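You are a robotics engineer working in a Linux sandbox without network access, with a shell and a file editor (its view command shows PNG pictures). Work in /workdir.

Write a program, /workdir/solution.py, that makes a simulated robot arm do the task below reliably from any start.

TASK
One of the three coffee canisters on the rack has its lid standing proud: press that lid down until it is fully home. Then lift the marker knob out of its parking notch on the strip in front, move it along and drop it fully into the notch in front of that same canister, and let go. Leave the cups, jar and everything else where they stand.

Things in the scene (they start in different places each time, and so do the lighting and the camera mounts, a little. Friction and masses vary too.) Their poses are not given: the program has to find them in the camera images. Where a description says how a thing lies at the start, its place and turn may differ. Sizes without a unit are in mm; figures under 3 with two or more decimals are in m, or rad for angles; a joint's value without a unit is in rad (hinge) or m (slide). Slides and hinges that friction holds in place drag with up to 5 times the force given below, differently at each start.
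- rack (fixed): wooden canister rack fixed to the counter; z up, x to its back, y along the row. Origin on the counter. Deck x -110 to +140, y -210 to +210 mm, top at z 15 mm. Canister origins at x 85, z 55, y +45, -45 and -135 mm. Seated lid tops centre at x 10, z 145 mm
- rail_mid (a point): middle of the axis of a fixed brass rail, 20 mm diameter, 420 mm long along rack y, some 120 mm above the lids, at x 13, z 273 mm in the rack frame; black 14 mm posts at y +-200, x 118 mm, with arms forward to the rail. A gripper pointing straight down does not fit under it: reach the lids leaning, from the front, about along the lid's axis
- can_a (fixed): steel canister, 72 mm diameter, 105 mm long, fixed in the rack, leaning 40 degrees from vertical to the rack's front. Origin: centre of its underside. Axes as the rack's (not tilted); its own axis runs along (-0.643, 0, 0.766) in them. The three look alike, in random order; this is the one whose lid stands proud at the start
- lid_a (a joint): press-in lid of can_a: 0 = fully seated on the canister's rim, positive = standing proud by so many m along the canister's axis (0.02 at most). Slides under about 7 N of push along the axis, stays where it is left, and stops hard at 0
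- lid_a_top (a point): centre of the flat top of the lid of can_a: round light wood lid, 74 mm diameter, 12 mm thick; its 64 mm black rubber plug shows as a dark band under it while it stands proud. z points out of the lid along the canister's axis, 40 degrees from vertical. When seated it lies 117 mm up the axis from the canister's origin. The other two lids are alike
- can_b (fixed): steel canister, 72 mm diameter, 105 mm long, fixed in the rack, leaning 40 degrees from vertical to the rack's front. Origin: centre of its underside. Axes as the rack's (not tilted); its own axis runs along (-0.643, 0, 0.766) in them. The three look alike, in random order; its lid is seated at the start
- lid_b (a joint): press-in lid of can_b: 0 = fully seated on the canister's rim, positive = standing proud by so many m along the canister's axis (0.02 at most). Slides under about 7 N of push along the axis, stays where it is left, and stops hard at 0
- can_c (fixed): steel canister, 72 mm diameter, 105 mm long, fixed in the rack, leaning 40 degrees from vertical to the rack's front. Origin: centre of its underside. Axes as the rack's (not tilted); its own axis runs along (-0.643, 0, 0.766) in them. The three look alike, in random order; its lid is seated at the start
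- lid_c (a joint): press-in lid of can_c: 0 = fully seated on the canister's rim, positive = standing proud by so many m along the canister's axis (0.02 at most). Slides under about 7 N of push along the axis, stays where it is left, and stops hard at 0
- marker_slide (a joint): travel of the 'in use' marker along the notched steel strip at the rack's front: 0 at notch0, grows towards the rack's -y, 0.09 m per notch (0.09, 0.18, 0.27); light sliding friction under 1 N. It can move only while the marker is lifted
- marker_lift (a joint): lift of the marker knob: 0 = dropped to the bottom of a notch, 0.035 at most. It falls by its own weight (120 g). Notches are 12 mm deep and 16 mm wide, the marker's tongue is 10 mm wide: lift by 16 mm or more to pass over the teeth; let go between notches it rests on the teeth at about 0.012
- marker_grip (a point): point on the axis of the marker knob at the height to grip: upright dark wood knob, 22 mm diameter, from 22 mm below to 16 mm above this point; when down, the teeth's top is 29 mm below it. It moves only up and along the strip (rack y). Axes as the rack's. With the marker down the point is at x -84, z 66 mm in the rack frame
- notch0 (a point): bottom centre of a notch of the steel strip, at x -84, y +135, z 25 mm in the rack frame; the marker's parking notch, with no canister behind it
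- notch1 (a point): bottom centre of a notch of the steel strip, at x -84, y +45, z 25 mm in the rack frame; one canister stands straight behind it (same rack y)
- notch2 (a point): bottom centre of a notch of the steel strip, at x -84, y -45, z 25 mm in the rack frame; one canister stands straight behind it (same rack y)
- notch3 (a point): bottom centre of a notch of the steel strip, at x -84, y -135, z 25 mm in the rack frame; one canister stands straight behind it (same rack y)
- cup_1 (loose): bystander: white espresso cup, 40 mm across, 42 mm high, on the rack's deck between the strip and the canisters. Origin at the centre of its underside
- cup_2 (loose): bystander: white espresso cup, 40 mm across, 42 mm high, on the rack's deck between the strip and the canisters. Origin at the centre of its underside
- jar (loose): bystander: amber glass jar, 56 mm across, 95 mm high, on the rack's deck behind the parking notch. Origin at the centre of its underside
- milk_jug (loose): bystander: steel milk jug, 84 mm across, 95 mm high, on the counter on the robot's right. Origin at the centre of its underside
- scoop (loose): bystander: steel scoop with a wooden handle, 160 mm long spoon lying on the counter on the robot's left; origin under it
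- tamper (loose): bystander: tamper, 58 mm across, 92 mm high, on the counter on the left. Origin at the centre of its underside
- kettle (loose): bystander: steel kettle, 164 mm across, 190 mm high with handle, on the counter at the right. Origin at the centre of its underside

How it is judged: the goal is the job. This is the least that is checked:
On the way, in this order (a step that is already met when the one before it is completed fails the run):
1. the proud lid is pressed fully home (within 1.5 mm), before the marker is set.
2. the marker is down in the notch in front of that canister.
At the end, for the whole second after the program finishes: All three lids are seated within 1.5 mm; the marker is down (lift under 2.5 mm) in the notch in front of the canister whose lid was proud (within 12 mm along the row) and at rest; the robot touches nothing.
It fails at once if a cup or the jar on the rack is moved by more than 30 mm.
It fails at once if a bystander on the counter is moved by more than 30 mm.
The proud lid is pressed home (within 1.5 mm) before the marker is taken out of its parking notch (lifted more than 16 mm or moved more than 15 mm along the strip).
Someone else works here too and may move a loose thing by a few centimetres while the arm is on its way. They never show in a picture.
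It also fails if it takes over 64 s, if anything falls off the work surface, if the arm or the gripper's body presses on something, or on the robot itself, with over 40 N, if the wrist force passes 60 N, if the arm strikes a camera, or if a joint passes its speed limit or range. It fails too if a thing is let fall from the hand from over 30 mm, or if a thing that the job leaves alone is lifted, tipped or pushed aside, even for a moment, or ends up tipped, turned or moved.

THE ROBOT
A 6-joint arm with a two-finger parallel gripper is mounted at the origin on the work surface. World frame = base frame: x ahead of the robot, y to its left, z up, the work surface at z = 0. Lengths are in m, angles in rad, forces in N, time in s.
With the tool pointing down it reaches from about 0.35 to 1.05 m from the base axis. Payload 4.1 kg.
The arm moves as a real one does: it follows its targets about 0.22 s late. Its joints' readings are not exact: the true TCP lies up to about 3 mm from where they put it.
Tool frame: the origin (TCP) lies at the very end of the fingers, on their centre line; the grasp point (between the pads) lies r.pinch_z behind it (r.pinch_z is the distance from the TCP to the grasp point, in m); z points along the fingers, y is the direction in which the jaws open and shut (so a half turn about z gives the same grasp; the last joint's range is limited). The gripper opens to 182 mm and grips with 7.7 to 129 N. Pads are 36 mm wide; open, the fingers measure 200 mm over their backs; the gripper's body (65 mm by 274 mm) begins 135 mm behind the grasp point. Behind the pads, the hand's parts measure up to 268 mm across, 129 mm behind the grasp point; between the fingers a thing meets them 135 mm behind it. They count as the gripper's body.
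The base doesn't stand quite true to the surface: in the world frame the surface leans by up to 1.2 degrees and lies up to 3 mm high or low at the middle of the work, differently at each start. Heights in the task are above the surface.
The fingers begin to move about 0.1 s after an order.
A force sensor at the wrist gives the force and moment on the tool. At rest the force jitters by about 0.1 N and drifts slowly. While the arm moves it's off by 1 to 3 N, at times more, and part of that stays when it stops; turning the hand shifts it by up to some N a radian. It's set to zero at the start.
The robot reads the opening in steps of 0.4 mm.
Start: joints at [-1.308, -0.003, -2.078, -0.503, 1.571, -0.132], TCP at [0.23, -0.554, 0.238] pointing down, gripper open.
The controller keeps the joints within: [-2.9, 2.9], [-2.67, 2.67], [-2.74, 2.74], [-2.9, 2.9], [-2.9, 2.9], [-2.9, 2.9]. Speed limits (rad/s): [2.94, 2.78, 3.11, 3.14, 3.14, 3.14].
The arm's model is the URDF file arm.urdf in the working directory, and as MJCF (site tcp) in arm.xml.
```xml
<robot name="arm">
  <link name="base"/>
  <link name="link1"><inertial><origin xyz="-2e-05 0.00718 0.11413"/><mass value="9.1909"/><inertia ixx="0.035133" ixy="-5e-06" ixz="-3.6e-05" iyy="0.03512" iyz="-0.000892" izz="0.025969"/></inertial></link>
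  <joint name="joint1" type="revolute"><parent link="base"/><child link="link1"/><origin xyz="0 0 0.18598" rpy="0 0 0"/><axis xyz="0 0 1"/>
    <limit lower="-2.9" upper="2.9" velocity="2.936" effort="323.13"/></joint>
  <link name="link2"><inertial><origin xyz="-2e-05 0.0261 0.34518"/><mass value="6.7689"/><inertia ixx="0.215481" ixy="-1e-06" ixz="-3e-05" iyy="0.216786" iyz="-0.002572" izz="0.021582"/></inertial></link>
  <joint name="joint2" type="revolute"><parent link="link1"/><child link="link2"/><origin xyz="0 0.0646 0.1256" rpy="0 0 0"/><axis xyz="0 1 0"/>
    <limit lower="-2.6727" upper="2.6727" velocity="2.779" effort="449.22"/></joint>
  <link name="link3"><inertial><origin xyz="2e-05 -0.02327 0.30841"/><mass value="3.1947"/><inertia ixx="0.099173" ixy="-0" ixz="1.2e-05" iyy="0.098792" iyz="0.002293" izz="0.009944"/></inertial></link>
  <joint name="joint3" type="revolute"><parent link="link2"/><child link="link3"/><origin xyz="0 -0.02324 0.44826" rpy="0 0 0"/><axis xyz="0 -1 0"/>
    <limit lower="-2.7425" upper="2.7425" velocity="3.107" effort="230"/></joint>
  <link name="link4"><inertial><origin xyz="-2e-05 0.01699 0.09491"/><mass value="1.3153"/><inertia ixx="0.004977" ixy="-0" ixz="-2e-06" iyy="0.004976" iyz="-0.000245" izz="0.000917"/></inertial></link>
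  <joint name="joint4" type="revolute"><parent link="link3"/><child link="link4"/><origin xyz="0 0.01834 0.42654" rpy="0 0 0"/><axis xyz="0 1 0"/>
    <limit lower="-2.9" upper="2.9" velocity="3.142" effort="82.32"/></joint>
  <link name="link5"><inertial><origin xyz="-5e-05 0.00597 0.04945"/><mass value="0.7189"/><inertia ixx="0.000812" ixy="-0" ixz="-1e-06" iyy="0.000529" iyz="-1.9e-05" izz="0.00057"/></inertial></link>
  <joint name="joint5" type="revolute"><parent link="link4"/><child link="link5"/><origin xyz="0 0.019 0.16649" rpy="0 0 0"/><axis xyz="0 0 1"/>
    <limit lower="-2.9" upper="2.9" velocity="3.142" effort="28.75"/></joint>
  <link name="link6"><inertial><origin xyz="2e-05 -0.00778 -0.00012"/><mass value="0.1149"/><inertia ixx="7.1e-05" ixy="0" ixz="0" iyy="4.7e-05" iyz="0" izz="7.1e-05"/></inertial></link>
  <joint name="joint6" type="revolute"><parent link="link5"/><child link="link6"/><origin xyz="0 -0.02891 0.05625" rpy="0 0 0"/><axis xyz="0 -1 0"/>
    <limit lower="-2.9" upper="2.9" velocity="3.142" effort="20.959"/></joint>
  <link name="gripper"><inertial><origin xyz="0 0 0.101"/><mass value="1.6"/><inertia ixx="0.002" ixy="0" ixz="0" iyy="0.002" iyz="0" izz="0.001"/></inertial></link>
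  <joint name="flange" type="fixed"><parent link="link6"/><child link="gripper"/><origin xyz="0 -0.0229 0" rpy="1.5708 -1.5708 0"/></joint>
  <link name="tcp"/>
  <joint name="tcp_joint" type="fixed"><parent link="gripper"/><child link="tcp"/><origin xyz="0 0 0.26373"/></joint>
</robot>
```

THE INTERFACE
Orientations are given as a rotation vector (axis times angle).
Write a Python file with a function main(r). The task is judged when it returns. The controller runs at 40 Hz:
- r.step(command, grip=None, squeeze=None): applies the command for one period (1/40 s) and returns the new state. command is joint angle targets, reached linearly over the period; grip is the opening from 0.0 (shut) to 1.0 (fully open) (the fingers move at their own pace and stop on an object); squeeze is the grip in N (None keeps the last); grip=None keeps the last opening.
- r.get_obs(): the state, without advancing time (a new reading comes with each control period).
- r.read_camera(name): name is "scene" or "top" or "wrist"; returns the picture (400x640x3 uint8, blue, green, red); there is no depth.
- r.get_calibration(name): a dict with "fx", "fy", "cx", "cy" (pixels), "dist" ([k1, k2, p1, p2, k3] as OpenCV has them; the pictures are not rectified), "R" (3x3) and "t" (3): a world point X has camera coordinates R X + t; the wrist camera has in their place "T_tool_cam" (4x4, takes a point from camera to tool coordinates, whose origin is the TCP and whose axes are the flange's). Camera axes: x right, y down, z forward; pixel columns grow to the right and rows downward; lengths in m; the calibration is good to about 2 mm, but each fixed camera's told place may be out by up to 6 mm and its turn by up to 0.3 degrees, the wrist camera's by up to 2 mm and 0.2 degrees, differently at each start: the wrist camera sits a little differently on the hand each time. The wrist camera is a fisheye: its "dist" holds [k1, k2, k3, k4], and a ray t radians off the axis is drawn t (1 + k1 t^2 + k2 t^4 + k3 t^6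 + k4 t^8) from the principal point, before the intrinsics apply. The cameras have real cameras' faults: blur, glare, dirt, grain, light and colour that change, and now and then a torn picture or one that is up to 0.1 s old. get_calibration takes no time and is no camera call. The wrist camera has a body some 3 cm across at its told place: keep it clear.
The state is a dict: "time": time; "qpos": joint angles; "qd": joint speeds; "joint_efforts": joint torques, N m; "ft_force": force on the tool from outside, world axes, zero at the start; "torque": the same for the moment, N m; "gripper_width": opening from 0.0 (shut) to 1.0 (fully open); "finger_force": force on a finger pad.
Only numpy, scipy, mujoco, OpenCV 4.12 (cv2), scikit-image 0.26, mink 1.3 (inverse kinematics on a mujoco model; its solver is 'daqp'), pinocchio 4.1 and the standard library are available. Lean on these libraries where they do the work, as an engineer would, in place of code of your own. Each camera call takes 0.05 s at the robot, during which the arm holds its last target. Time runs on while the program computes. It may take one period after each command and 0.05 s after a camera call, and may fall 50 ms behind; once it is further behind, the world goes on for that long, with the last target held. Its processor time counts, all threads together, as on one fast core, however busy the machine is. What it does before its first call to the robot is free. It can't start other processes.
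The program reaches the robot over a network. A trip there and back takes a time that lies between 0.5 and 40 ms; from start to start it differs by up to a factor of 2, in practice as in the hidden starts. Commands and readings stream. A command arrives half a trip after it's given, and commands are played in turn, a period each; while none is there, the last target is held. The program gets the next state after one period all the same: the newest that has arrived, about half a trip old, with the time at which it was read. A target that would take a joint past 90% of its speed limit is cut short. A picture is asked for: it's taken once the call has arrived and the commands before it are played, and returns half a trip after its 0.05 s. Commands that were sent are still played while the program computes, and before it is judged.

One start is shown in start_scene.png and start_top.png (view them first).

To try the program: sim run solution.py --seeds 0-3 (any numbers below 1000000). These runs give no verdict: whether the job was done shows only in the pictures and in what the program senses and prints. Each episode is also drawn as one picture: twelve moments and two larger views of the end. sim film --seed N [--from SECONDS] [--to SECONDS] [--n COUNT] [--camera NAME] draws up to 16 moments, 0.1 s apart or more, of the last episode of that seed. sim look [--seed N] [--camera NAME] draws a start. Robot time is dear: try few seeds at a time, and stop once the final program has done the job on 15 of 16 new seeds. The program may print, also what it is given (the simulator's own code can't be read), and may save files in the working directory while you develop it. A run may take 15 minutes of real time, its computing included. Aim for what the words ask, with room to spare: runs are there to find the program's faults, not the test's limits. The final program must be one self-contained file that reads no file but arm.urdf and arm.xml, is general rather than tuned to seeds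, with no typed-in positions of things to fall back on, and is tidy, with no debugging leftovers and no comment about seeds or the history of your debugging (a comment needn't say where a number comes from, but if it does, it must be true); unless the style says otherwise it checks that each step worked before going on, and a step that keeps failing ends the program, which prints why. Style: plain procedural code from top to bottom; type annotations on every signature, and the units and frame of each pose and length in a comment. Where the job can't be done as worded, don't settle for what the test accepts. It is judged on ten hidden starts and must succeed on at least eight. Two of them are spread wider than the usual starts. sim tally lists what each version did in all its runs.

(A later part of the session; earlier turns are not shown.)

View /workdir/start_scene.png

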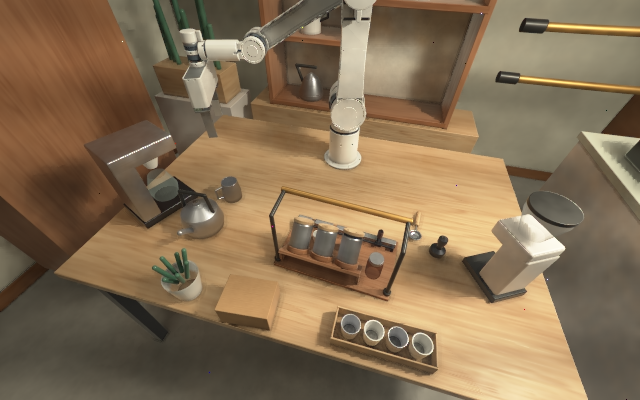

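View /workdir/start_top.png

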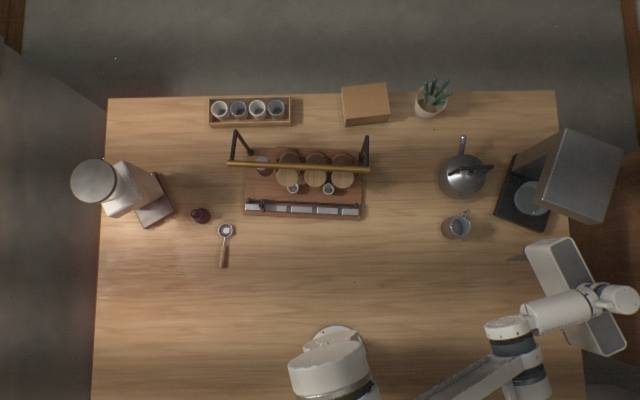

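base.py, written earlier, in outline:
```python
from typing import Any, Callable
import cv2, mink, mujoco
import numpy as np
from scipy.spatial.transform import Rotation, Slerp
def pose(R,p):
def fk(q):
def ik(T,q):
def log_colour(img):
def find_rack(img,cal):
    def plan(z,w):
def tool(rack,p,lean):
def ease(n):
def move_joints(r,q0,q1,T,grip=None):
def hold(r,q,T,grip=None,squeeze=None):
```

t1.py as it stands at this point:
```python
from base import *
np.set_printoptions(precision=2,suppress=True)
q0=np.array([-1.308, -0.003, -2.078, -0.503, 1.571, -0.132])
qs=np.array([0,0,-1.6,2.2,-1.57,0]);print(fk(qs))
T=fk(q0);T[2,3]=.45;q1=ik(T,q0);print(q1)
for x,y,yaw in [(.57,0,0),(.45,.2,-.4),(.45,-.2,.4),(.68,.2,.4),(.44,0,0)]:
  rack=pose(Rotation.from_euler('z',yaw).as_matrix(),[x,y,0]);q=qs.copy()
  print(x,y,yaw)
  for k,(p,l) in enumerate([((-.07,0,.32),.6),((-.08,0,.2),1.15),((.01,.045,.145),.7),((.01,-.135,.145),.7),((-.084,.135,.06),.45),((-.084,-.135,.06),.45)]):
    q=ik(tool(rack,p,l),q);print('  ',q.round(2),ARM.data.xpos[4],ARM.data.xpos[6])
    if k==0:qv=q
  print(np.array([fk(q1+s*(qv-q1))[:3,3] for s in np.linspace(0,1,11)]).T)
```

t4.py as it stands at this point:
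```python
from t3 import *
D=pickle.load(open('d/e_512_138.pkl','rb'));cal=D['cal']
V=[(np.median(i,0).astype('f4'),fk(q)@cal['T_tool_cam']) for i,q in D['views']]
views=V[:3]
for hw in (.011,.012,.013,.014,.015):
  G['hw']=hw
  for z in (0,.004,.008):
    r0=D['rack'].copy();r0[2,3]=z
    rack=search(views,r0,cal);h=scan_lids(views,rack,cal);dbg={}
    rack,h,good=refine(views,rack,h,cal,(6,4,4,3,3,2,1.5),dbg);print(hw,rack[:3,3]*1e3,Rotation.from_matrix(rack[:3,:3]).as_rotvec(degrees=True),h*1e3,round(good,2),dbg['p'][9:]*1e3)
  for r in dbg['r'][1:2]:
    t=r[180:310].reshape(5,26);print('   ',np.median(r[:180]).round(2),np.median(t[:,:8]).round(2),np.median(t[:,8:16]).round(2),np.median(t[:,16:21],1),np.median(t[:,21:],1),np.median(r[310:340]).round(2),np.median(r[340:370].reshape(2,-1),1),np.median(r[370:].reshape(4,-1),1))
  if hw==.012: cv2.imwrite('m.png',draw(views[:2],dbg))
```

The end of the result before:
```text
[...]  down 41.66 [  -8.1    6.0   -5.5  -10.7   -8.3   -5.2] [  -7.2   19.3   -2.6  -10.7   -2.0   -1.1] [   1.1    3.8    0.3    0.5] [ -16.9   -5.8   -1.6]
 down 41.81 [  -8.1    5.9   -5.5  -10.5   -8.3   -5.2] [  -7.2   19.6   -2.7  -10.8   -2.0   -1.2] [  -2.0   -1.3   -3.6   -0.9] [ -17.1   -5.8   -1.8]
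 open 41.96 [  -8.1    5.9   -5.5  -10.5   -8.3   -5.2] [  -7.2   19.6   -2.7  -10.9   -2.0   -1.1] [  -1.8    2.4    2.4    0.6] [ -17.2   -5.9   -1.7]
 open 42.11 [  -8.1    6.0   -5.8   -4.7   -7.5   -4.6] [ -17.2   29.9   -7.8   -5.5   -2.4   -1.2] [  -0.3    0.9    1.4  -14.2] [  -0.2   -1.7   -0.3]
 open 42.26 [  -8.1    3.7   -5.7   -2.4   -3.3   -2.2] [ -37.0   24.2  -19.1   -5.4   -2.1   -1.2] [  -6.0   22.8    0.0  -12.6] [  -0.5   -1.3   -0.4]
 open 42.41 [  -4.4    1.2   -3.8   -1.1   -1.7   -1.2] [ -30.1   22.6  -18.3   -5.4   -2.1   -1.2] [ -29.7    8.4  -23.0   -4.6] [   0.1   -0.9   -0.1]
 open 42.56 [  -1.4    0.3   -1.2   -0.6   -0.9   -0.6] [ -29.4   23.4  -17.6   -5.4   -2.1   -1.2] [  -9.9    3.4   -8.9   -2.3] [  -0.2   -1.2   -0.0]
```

```bash
cd /workdir; for s in $(seq 10 39); do sim look --seed $s --camera top; done | awk '{print $2}' > looks.txt; cat > t1.py <<'E'
from base import *
import pickle,glob
cal=pickle.load(open('d/e_512_138.pkl','rb'))['top'][1]
o=[];ims=[]
for f in open('looks.txt').read().split():
    im=cv2.imread(f);b=find_rack(im,cal);s=b[5].copy();i,j=np.unravel_index(s.argmax(),s.shape);s[max(i-10,0):i+10,max(j-25,0):j+25]=0
    print(np.round(b[:4],3),np.round(b[4],2),round(float(s.max()),2));o.append(b[:4])
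    K=np.array([[cal['fx'],0,cal['cx']],[0,cal['fy'],cal['cy']],[0,0,1]])
    P=np.array([(.013,.21,.273),(.013,-.21,.273),(-.11,.21,.015),(-.11,-.21,.015)])@Rotation.from_euler('z',b[3]).as_matrix().T+[b[1],b[2],0]
    for u in cv2.projectPoints(P,cv2.Rodrigues(cal['R'])[0],cal['t'],K,cal['dist'])[0][:,0]: cv2.circle(im,tuple(u.astype(int)),3,(0,255,0),-1)
    ims.append(im[90:280,150:520])
print(np.min(o,0),np.max(o,0))
cv2.imwrite('m.png',np.vstack([np.hstack(ims[i:i+5]) for i in range(0,30,5)]))
E
python3 t1.py
```

View /workdir/m.png

```text
[ 0.24   0.608 -0.018 -0.175] [0.17 0.28 0.29] 0.18
[ 0.182  0.6   -0.118 -0.209] [0.14 0.17 0.26] 0.12
[ 0.249  0.516 -0.002 -0.14 ] [0.17 0.27 0.34] 0.19
[ 0.183  0.596 -0.01  -0.105] [0.15 0.15 0.27] 0.14
[0.217 0.536 0.062 0.105] [0.2  0.16 0.32] 0.16
[ 0.239  0.6    0.118 -0.209] [0.19 0.21 0.34] 0.17
[ 0.241  0.588  0.042 -0.07 ] [0.15 0.27 0.34] 0.18
[ 0.217  0.624  0.022 -0.105] [0.16 0.23 0.27] 0.15
[ 0.257  0.572 -0.03  -0.209] [0.19 0.25 0.35] 0.19
[ 0.217  0.576 -0.018 -0.209] [0.17 0.26 0.23] 0.16
[ 0.243  0.536 -0.094  0.   ] [0.19 0.24 0.32] 0.18
[ 0.219  0.488 -0.082 -0.175] [0.22 0.26 0.18] 0.16
[ 0.191  0.608 -0.03   0.035] [0.13 0.2  0.27] 0.15
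[ 0.232  0.58  -0.006 -0.209] [0.18 0.25 0.27] 0.18
[ 0.252  0.536  0.058 -0.035] [0.18 0.28 0.32] 0.18
[ 0.234  0.628  0.042 -0.035] [0.18 0.19 0.39] 0.17
[ 0.224  0.592 -0.022  0.035] [0.15 0.23 0.34] 0.17
[ 0.236  0.616  0.062 -0.105] [0.2  0.28 0.24] 0.18
[ 0.21   0.584 -0.014 -0.209] [0.17 0.22 0.24] 0.15
[ 0.245  0.544 -0.098 -0.105] [0.18 0.32 0.26] 0.19
[ 0.234  0.532 -0.022  0.035] [0.15 0.27 0.32] 0.18
[ 0.213  0.616  0.018 -0.07 ] [0.13 0.22 0.33] 0.16
[ 0.175  0.584 -0.014 -0.07 ] [0.15 0.18 0.2 ] 0.14
[ 0.218  0.612 -0.078 -0.14 ] [0.19 0.28 0.2 ] 0.17
[0.246 0.516 0.086 0.035] [0.18 0.29 0.29] 0.18
[0.21  0.572 0.074 0.175] [0.16 0.23 0.25] 0.16
[ 0.233  0.568  0.018 -0.07 ] [0.15 0.26 0.33] 0.18
[0.206 0.508 0.054 0.07 ] [0.12 0.25 0.29] 0.15
[ 0.274  0.54  -0.118  0.   ] [0.19 0.27 0.4 ] 0.2
[ 0.142  0.544  0.074 -0.105] [0.1  0.17 0.17] 0.11
[ 0.14241958  0.488      -0.118      -0.20943951] [0.27383649 0.628      0.118      0.17453293]
```

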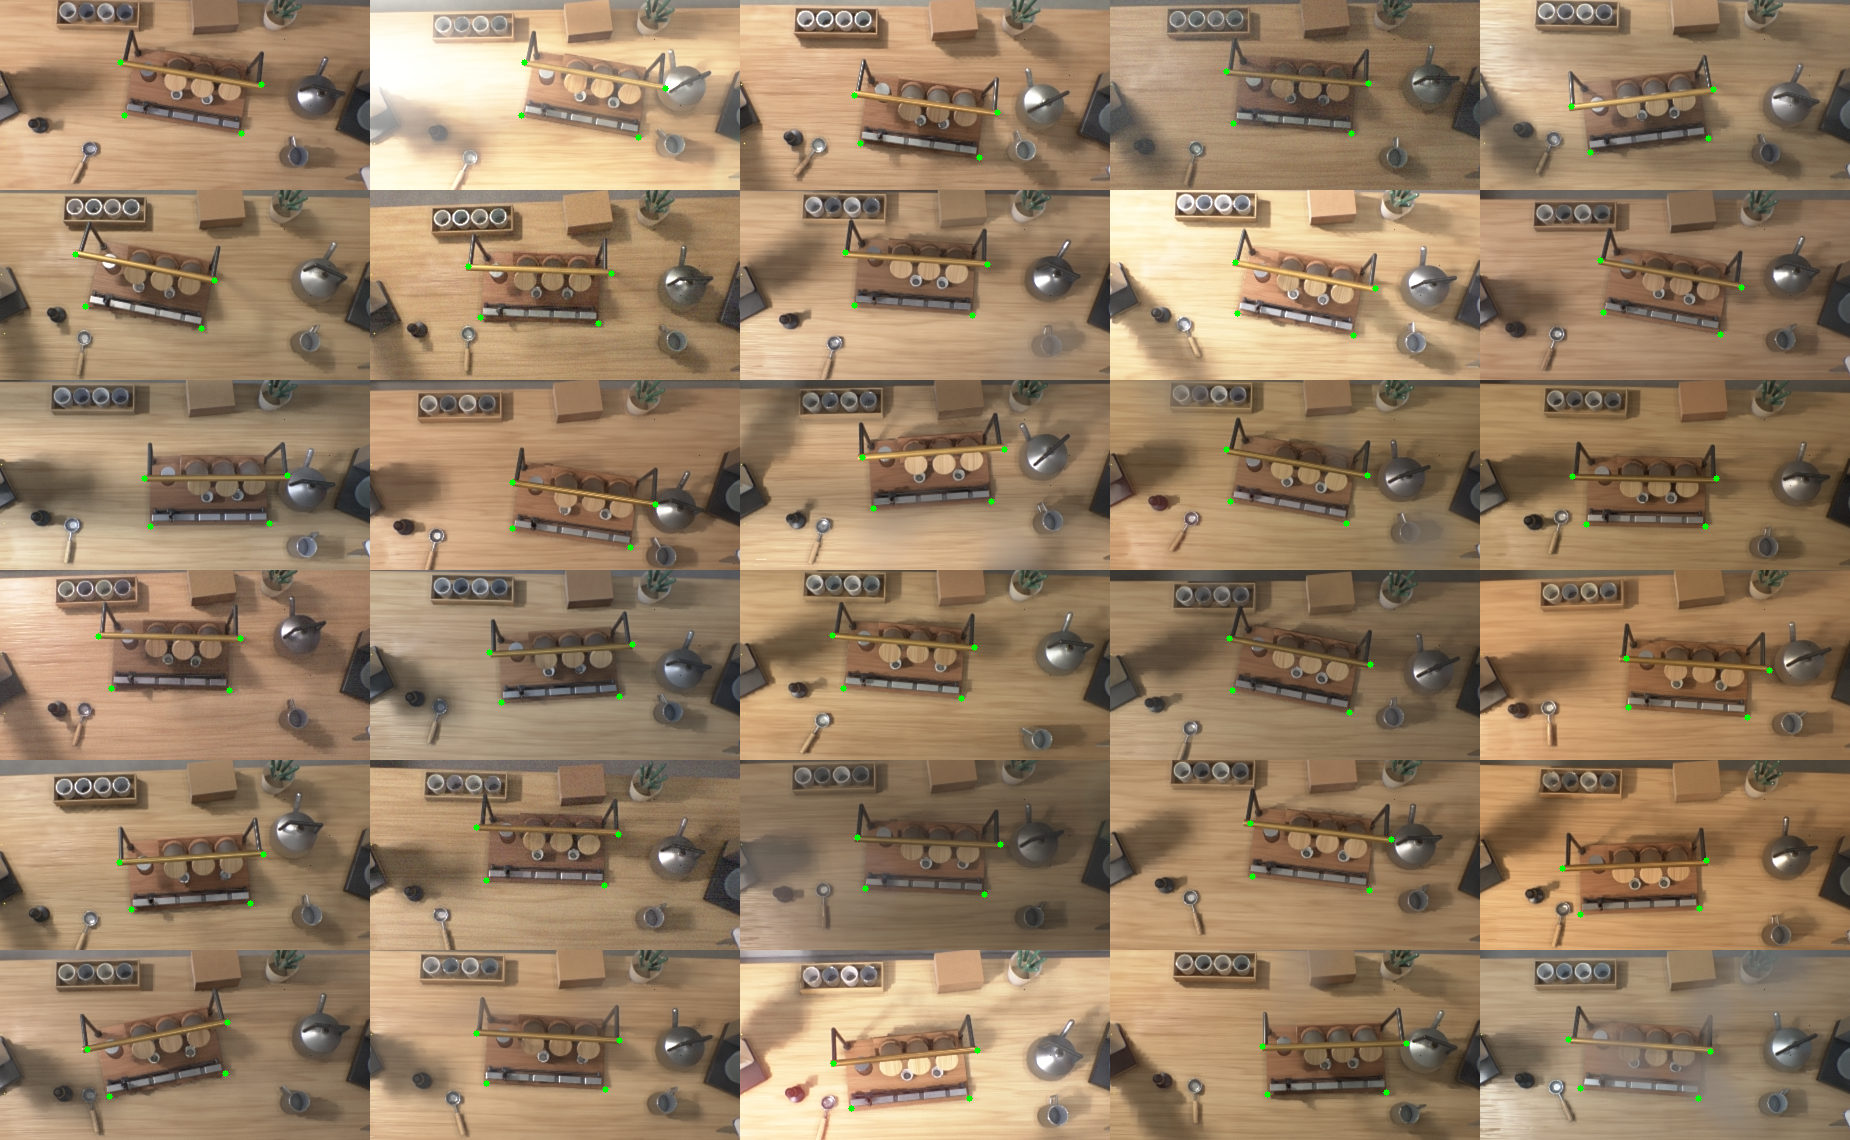

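```bash
cd /workdir; cat > solution.py <<'E'
"""Press the proud canister lid home, then set the marker in the notch in front of it.

The top camera finds the rack roughly. Two wrist-camera views then give its full pose, the
height of each lid and the place of the marker. Contacts are made under force watch, and each
half of the job is checked with a fresh pair of views.

Lengths are in m, angles in rad, forces in N, times in s. Poses are 4x4 matrices.
World frame: the robot's base. Rack frame: origin on the counter, x to the rack's back,
y along the row, z up. Tool frame: origin at the fingertips (TCP), z along the fingers.
"""
from typing import Any

import cv2
import mink
import mujoco
import numpy as np
from scipy.optimize import least_squares
from scipy.spatial.transform import Rotation

Array = np.ndarray
View = tuple[Array, Array]  # wrist picture (float BGR), camera pose in the world frame (m)

# The rack: lengths in m, rack frame.
X_AXIS, Y_AXIS, Z_AXIS = np.eye(3)
LID_TILT = np.radians(40)  # rad from vertical
LID_AXIS = np.array([-np.sin(LID_TILT), 0.0, np.cos(LID_TILT)])  # unit vector out of a lid
LID_RADIUS, LID_THICKNESS = 0.037, 0.012
NOTCH_Y = np.array([0.135, 0.045, -0.045, -0.135])  # parking notch, then one per canister
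LID_TOPS = np.array([(0.085, y, 0.055) for y in NOTCH_Y[1:]]) + 0.117 * LID_AXIS  # when seated
NOTCH_HALF_WIDTH = 0.008
STRIP_X, STRIP_HALF_WIDTH, STRIP_HALF_LENGTH, TEETH_Z = -0.084, 0.011, 0.2, 0.037
DECK_FRONT, DECK_BACK, DECK_HALF_LENGTH, DECK_Z = -0.11, 0.14, 0.21, 0.015
RAIL_X, RAIL_Z, RAIL_RADIUS, RAIL_HALF_LENGTH = 0.013, 0.273, 0.01, 0.21
POST_X, POST_Y, POST_RADIUS = 0.118, 0.2, 0.007
KNOB_RADIUS, KNOB_BOTTOM_Z, KNOB_GRIP_Z, KNOB_TOP_Z = 0.011, 0.044, 0.066, 0.082  # marker down

# The hand: TCP positions in m, rack frame; leans in rad from straight down.
STAGING = np.array([-0.06, -0.045, 0.36])  # in front of the rail and above it
VIEWPOINTS = np.array([[-0.05, -0.18, 0.24], [-0.05, 0.12, 0.24]])
VIEW_LEAN, KNOB_LEAN = 0.8, 0.45
TRANSIT_Z = 0.48  # m, world frame: TCP height that clears everything on the counter
FULL_OPENING, KNOB_OPENING = 0.182, 0.055  # m between the pads
KNOB_SQUEEZE = 10.0  # N, light so that the pads can slip across the strip
CARRY_LIFT = 0.024  # m above the marker's lowest position
# Joint angles (rad) that pick the IK branch with the wrist turned over. On the branch the arm
# starts on, leaning towards the rack folds the elbow past its limit.
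WRIST_OVER = np.array([0.0, 0.2, -1.6, 2.3, -np.pi / 2, 0.0])
JOINT_RANGE = np.array([2.9, 2.67, 2.74, 2.9, 2.9, 2.9]) - 0.03  # rad, either way

DT = 1 / 40  # s, control period
SETTLE = 0.45  # s for the arm to catch up with its target
TIME_LIMIT = 64.0  # s
BUMP_FORCE = 25.0  # N of unexpected force that stops a move

cv2.setNumThreads(1)
ARM = mink.Configuration(mujoco.MjModel.from_xml_path("arm.xml"))
TCP_TASK = mink.FrameTask("tcp", "site", position_cost=1.0, orientation_cost=1.0)


# ---------------------------------------------------------------- geometry and kinematics

def pose(rotation: Array, position: Array) -> Array:
    """Pose from a 3x3 rotation and a position (m), both in the parent frame."""
    matrix = np.eye(4)
    matrix[:3, :3], matrix[:3, 3] = rotation, position
    return matrix


def nudge(change: Array) -> Array:
    """Pose from a shift (m) followed by a rotation vector (rad), in the frame it multiplies."""
    return pose(Rotation.from_rotvec(change[3:6]).as_matrix(), change[:3])


def transform(frame: Array, points: Array) -> Array:
    """Points (m) given in `frame`, expressed in that frame's parent."""
    return points @ frame[:3, :3].T + frame[:3, 3]


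def hand_pose(rack: Array, point: Array, lean: float) -> Array:
    """World pose of the tool with the TCP at `point` (m, rack frame).

    The fingers lean `lean` rad from straight down towards the rack's back, the jaws open along
    the row, and the wrist camera is on the underside, away from the rail.
    """
    return rack @ pose(Rotation.from_euler("y", np.pi - lean).as_matrix(), point)


def tcp_pose(q: Array) -> Array:
    """World pose (m) of the tool at joint angles `q` (rad)."""
    ARM.update(q)
    return ARM.get_transform_frame_to_world("tcp", "site").as_matrix()


def solve_ik(target: Array, guess: Array) -> Array:
    """Joint angles (rad) near `guess` that put the tool at the world pose `target` (m)."""
    ARM.update(guess)
    TCP_TASK.set_target(mink.SE3.from_matrix(target))
    for _ in range(100):
        error = np.linalg.norm(TCP_TASK.compute_error(ARM))
        if error < 1e-5 and np.all(np.abs(ARM.q) < JOINT_RANGE):
            return ARM.q
        velocity = mink.solve_ik(ARM, [TCP_TASK], 1.0, "daqp", 1e-6 + error ** 2, limits=[])
        ARM.integrate_inplace(velocity, 1.0)
    raise RuntimeError(f"the arm cannot reach {target[:3, 3].round(3)}")


def tcp_in_rack(rack: Array, q: Array) -> Array:
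    """TCP position (m, rack frame) at joint angles `q`; `rack` is the rack's world pose."""
    return transform(np.linalg.inv(rack), tcp_pose(q)[:3, 3])


# ---------------------------------------------------------------- cameras

def photograph(r: Any, camera: str) -> Array:
    """Median of three pictures, which removes grain and a torn frame."""
    return np.median([r.read_camera(camera) for _ in range(3)], axis=0).astype(np.float32)


def intrinsics(calibration: dict) -> Array:
    """Camera matrix, in pixels."""
    return np.array([[calibration["fx"], 0, calibration["cx"]],
                     [0, calibration["fy"], calibration["cy"]], [0, 0, 1]])


def find_rack(picture: Array, calibration: dict) -> Array:
    """Rough world pose of the rack (m) from the top camera.

    Looks for the place and turn at which a yellow rail, a grey strip and a red-brown deck all
    stand out from their surroundings, each in a plan view at its own height.
    """
    cell = 0.004  # m per cell of the plan views
    xs, ys = np.arange(0.24, 0.95, cell), np.arange(-0.55, 0.55, cell)  # m, world frame
    grid = np.stack(np.meshgrid(xs, ys, indexing="ij"), axis=-1)
    # Height, centre x, half depth, half length (m, rack frame), weights on log B, G, R.
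    parts = [(RAIL_Z, RAIL_X, RAIL_RADIUS, RAIL_HALF_LENGTH, (-1, 1, 0)),
             (TEETH_Z, STRIP_X, STRIP_HALF_WIDTH, STRIP_HALF_LENGTH, (1, 0, -1)),
             (DECK_Z, (DECK_FRONT + DECK_BACK) / 2, (DECK_BACK - DECK_FRONT) / 2,
              DECK_HALF_LENGTH, (0, -2, 1))]
    plans = []
    for z, _, _, _, weights in parts:
        points = np.dstack([grid, np.full(grid.shape[:2], z)]).reshape(-1, 3)
        pixels, _ = cv2.projectPoints(points, cv2.Rodrigues(calibration["R"])[0], calibration["t"],
                                      intrinsics(calibration), calibration["dist"])
        plans.append(sample(np.log(picture + 8) @ np.float32(weights), pixels.reshape(grid.shape)))

    margin = 0.014  # m, width of the bands compared inside and outside each part's outline
    u, v = np.mgrid[-70:71, -70:71] * cell  # m from the rack's origin, world axes
    best_score, best = 0.0, np.zeros(6)
    for yaw in np.radians(np.arange(-36, 37, 2)):
        x, y = u * np.cos(yaw) + v * np.sin(yaw), v * np.cos(yaw) - u * np.sin(yaw)
        score = np.ones(grid.shape[:2])
        for plan, (_, centre, half_depth, half_length, _) in zip(plans, parts):
            outside = np.maximum(np.abs(x - centre) - half_depth, np.abs(y) - half_length)
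            inner, outer = (outside < 0) & (outside > -margin), (outside >= 0) & (outside < margin)
            kernel = inner / inner.sum() - outer / outer.sum()
            score *= np.maximum(cv2.filter2D(plan, -1, kernel), 0)
        i, j = np.unravel_index(score.argmax(), score.shape)
        if score[i, j] > best_score:
            best_score, best = score[i, j], np.array([xs[i], ys[j], 0, 0, 0, yaw])
    if np.cbrt(best_score) < 0.06:
        raise RuntimeError("the top camera does not show the rack")
    return nudge(best)


def sample(picture: Array, pixels: Array) -> Array:
    """Values of `picture` at a 2-D array of pixel positions."""
    return cv2.remap(picture, pixels.astype(np.float32), None, cv2.INTER_LINEAR,
                     borderMode=cv2.BORDER_REPLICATE)


def project(points: Array, rack_in_camera: Array, lens: dict) -> Array:
    """Wrist-camera pixels of points (m, rack frame), given the rack's pose in the camera frame."""
    rays = transform(rack_in_camera, points.reshape(-1, 3))
    pixels = cv2.fisheye.distortPoints((rays[:, :2] / rays[:, 2:])[None], intrinsics(lens),
                                       lens["dist"])
    return pixels.reshape(*points.shape[:-1], 2)


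def project_edges(edges: Array, rack_in_camera: Array, lens: dict) -> tuple[Array, Array]:
    """Pixels and unit picture normals of edge samples: point (m) and tangent, rack frame."""
    pixels = project(edges[..., :3], rack_in_camera, lens)
    along = project(edges[..., :3] + 1e-4 * edges[..., 3:], rack_in_camera, lens) - pixels
    return pixels, along[..., ::-1] * (1, -1) / np.linalg.norm(along, axis=-1, keepdims=True)


# ---------------------------------------------------------------- edge model of the rack

def line_edges(start: Array | tuple, end: Array | tuple, count: int) -> Array:
    """Edge samples between two points (m, rack frame)."""
    points = np.linspace(start, end, count + 2)[1:-1]
    along = np.subtract(end, start)
    return np.c_[points, np.tile(along / np.linalg.norm(along), (count, 1))]


def rim_edges(top: Array, axis: Array, radius: float, length: float, eye: Array,
              count: int) -> Array:
    """The arcs that outline a cylinder's two ends as seen from `eye` (m, rack frame)."""
    angles = np.linspace(0, 2 * np.pi, count, endpoint=False)[:, None]
    radial = np.cos(angles) * Y_AXIS + np.sin(angles) * np.cross(Y_AXIS, axis)
    points = top + radius * radial
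    points[np.sum((eye - points) * radial, axis=1) > 0] -= length * axis
    return np.c_[points, np.cross(axis, radial)]


def flank_edges(foot: Array, height: float, radius: float, eye: Array, count: int) -> Array:
    """The two sides of an upright cylinder as seen from `eye` (m, rack frame)."""
    side = np.cross(eye - foot, Z_AXIS)
    side *= radius / np.linalg.norm(side)
    return np.vstack([line_edges(p, p + height * Z_AXIS, count) for p in (foot + side, foot - side)])


def lid_edges(eye: Array, heights: Array) -> Array:
    """Outlines of the three lids, standing `heights` (m) proud, from `eye` (m, rack frame)."""
    return np.vstack([rim_edges(top + height * LID_AXIS, LID_AXIS, LID_RADIUS, LID_THICKNESS, eye, 60)
                      for top, height in zip(LID_TOPS, heights)])


def frame_edges(eye: Array) -> Array:
    """Outlines of the teeth, the deck and the posts, from `eye` (m, rack frame)."""
    edges = [line_edges((DECK_FRONT, -DECK_HALF_LENGTH, 0), (DECK_FRONT, DECK_HALF_LENGTH, 0), 30)]
    front, back = STRIP_X - STRIP_HALF_WIDTH, STRIP_X + STRIP_HALF_WIDTH
    for left, right in zip(np.r_[STRIP_HALF_LENGTH, NOTCH_Y - NOTCH_HALF_WIDTH],
                           np.r_[NOTCH_Y + NOTCH_HALF_WIDTH, -STRIP_HALF_LENGTH]):
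        edges += [line_edges((x, left, TEETH_Z), (x, right, TEETH_Z), 8) for x in (front, back)]
        edges += [line_edges((front, y, TEETH_Z), (back, y, TEETH_Z), 5) for y in (left, right)]
    for side in (1, -1):
        y = side * DECK_HALF_LENGTH
        edges.append(line_edges((DECK_FRONT, y, DECK_Z), (0.09, y, DECK_Z), 15))
        edges.append(flank_edges(np.array([POST_X, side * POST_Y, 0.03]), 0.09, POST_RADIUS, eye, 8))
    return np.vstack(edges)


def knob_edges(eye: Array, y: float) -> Array:
    """Outline of the knob, down at `y` (m) along the strip, from `eye` (m, rack frame)."""
    foot, height = np.array([STRIP_X, y, KNOB_BOTTOM_Z]), KNOB_TOP_Z - KNOB_BOTTOM_Z
    return np.vstack([rim_edges(foot + height * Z_AXIS, Z_AXIS, KNOB_RADIUS, height, eye, 24),
                      flank_edges(foot, height, KNOB_RADIUS, eye, 8)])


def eye_position(rack_in_camera: Array) -> Array:
    """Camera position (m, rack frame)."""
    return np.linalg.inv(rack_in_camera)[:3, 3]


# ---------------------------------------------------------------- fitting the model to views

def edge_map(picture: Array) -> Array:
    """Colour structure tensor (xx, 2xy, yy), levelled so that any clear edge counts about 1."""
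    smooth = cv2.GaussianBlur(picture, (0, 0), 1.0)
    dx, dy = cv2.Sobel(smooth, -1, 1, 0, scale=1 / 8), cv2.Sobel(smooth, -1, 0, 1, scale=1 / 8)
    tensor = np.dstack([(dx * dx).sum(2), 2 * (dx * dy).sum(2), (dy * dy).sum(2)])
    brightness = cv2.GaussianBlur(picture.mean(2), (0, 0), 2.0) + 10
    return tensor / (tensor[..., 0] + tensor[..., 2] + (0.08 * brightness) ** 2)[..., None]


def edge_support(edges: Array, pixels: Array, normals: Array) -> Array:
    """How strongly the edge map shows an edge with the given normal at each pixel, 0 to 1."""
    nx, ny = normals[..., 0], normals[..., 1]
    return np.sum(sample(edges, pixels) * np.stack([nx * nx, nx * ny, ny * ny], axis=-1), axis=-1)


def search_rack(views: list[View], rack: Array, lens: dict) -> tuple[Array, Array]:
    """Grid search round a rough world pose. Returns a better one and the lids' heights (m)."""
    moves = np.eye(6)[[0, 1, 5]]  # rack x (m), rack y (m), yaw (rad)
    grid = np.mgrid[-0.03:0.031:0.003, -0.039:0.04:0.003, -0.075:0.076:0.015].reshape(3, -1).T
    maps = [edge_map(picture) for picture, _ in views]
    score = np.zeros(len(grid))
    for edges, (_, camera) in zip(maps, views):
        frame = np.linalg.inv(camera) @ rack
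        eye = eye_position(frame)
        model = np.vstack([lid_edges(eye, np.zeros(3)), frame_edges(eye)])[::2]
        pixels, normals = project_edges(model, frame, lens)
        slopes = [(project(model[:, :3], frame @ nudge(1e-3 * move), lens) - pixels) / 1e-3
                  for move in moves]
        score += edge_support(edges, pixels + np.tensordot(grid, slopes, 1), normals).mean(1)
    rack = rack @ nudge(grid[score.argmax()] @ moves)

    heights = np.arange(-0.008, 0.0281, 0.001)  # m along the lid axis
    score = np.zeros((len(heights), 3))
    for edges, (_, camera) in zip(maps, views):
        frame = np.linalg.inv(camera) @ rack
        model = lid_edges(eye_position(frame), np.zeros(3))
        pixels, normals = project_edges(model + heights[:, None, None] * np.r_[LID_AXIS, 0, 0, 0],
                                        frame, lens)
        score += edge_support(edges, pixels, normals).reshape(len(heights), 3, -1).mean(2)
    return rack, heights[score.argmax(0)]


def match_edges(picture: Array, pixels: Array, normals: Array, reach: float) -> tuple[Array, Array]:
    """Offset (pixels) along each normal to the best edge within `reach`, and its weight, 0 to 1."""
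    offsets = np.arange(-reach, reach + 0.05, 0.1)
    line = pixels[:, None] + offsets[:, None] * normals[:, None]
    smooth = cv2.GaussianBlur(picture, (0, 0), 0.7)
    before, after = (sample(smooth, line + step * normals[:, None]) for step in (-0.75, 0.75))
    change = np.linalg.norm(after - before, axis=2)
    peaks = np.zeros_like(change)
    peaks[:, 1:-1] = change[:, 1:-1] * (change[:, 1:-1] >= np.maximum(change[:, :-2], change[:, 2:]))
    best = np.arange(len(pixels)), (peaks * np.exp(-(offsets / reach) ** 2)).argmax(1)
    contrast = peaks[best] / ((before + after).mean(2)[best] / 2 + 10)
    return offsets[best[1]], contrast / (contrast + 0.1)


def fitted_frames(params: Array, views: list[View], rack: Array) -> list[Array]:
    """The rack's pose in each camera's frame (m).

    `params` holds a nudge of the rack's world pose (6), the lids' heights (3, m) and, for each
    view, a rotation vector (3, rad) that takes up the error in the camera's aim.
    """
    return [nudge(np.r_[0, 0, 0, aim]) @ np.linalg.inv(camera) @ rack @ nudge(params)
            for aim, (_, camera) in zip(params[9:].reshape(-1, 3), views)]


def fit_residuals(params: Array, views: list[View], rack: Array, lens: dict,
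                  matches: list[tuple]) -> Array:
    """Weighted pixel distances of the model from its matched edges, and a pull towards true aim."""
    residuals = [params[9:] / 0.001]
    for frame, (points, lid_of_point, found, normals) in zip(fitted_frames(params, views, rack), matches):
        raised = points + np.outer(np.r_[params[6:9], 0][lid_of_point], LID_AXIS)
        residuals.append(np.sum((project(raised, frame, lens) - found) * normals, axis=1))
    return np.concatenate(residuals)


def fit_rack(views: list[View], rack: Array, lens: dict) -> tuple[Array, Array, list[Array], float]:
    """Fit the edge model to the views, starting from a rough world pose of the rack.

    Returns the rack's world pose (m), the lids' heights along their axes (m), the rack's pose in
    each camera's frame (m) and the share of the model that lies on an edge.
    """
    rack, heights = search_rack(views, rack, lens)
    params = np.r_[np.zeros(6), heights, np.zeros(3 * len(views))]
    for reach in (5.0, 4.0, 3.0, 3.0, 2.0, 2.0, 1.5, 1.5, 1.5):  # pixels
        matches, on_edge = [], []
        for (picture, _), frame in zip(views, fitted_frames(params, views, rack)):
            eye = eye_position(frame)
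            lids, fixed = lid_edges(eye, params[6:9]), frame_edges(eye)
            pixels, normals = project_edges(np.vstack([lids, fixed]), frame, lens)
            offsets, weights = match_edges(picture, pixels, normals, reach)
            on_edge.append((np.abs(offsets) < 0.8) & (weights > 0.3))
            weights /= np.hypot(1, 4 * offsets / reach)
            lid_of_point = np.repeat(np.arange(4), [len(lids) // 3] * 3 + [len(fixed)])
            seated = np.vstack([lids, fixed])[:, :3] - np.outer(np.r_[params[6:9], 0][lid_of_point], LID_AXIS)
            matches.append((seated, lid_of_point, pixels + offsets[:, None] * normals,
                            weights[:, None] * normals))
        params = least_squares(fit_residuals, params, x_scale=0.01, max_nfev=2,
                               args=(views, rack, lens, matches)).x
    return rack @ nudge(params), params[6:9], fitted_frames(params, views, rack), float(np.mean(on_edge))


def find_marker(views: list[View], frames: list[Array], lens: dict) -> tuple[float, float]:
    """The marker's y (m, rack frame) and lift (m), given the rack's pose in each camera's frame."""
    ys, lifts = np.arange(-0.141, 0.1411, 0.0015), np.arange(-0.003, 0.0161, 0.001)
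    score = np.zeros(len(lifts) * len(ys))
    for (picture, _), frame in zip(views, frames):
        eye = eye_position(frame)
        model = np.array([knob_edges(eye, y) for y in ys])
        raised = np.vstack([model + lift * np.r_[Z_AXIS, 0, 0, 0] for lift in lifts])
        score += edge_support(edge_map(picture), *project_edges(raised, frame, lens)).mean(1)
    lift, y = divmod(int(score.argmax()), len(ys))
    return float(ys[y]), float(lifts[lift])
E
cat > t7.py <<'E'
from solution import *
import pickle,glob,time
np.set_printoptions(precision=2,suppress=True,linewidth=150)
for f in sorted(glob.glob('d/e_*')):
    D=pickle.load(open(f,'rb'));cal=D['cal']
    t=time.time();r0=find_rack(np.median(D['top'][0],0).astype('f4'),D['top'][1]);print(r0[:2,3],D['rack'][:2,3],time.time()-t)
    V=[(np.median(i,0).astype('f4'),tcp_pose(q)@cal['T_tool_cam']) for i,q in D['views']]
    for views in ([[V[0],V[2]]] if '512' in f else [V[:2],V[2:4]]):
        t=time.time();rack,h,fr,g=fit_rack(views,r0,cal);t1=time.time()
        print(rack[:3,3]*1e3,Rotation.from_matrix(rack[:3,:3]).as_rotvec(degrees=True),h*1e3,round(g,2),np.array(find_marker(views,fr,cal))*1e3,round(t1-t,2),round(time.time()-t1,2))
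E
OMP_NUM_THREADS=1 python3 t7.py
```

```text
[0.51 0.14] [0.51 0.14] 0.3848271369934082
[519.28 125.84  -3.06] [-0.18  1.44 10.39] [9.78 1.09 1.61] 0.81 [136.5  -3. ] 0.31 0.14
[ 0.55 -0.12] [ 0.55 -0.12] 0.3668663501739502
[ 552.99 -116.77   -4.93] [-0.1  -0.47  1.85] [ 0.48  0.65 16.55] 0.8 [135.  -3.] 0.29 0.14
[ 553.25 -116.6    -4.97] [-0.06 -0.62  1.86] [0.08 0.76 3.69] 0.82 [135.  -3.] 0.25 0.14
[0.57 0.07] [0.57 0.07] 0.38837409019470215
[563.65  72.75  -1.88] [ 0.78  0.09 -9.3 ] [-0.6   8.6  -2.35] 0.81 [135.  -3.] 0.31 0.14
[563.57  72.67  -2.13] [ 0.91  0.3  -9.26] [ 0.77 -0.13  1.45] 0.77 [136.5  -3. ] 0.27 0.14
```

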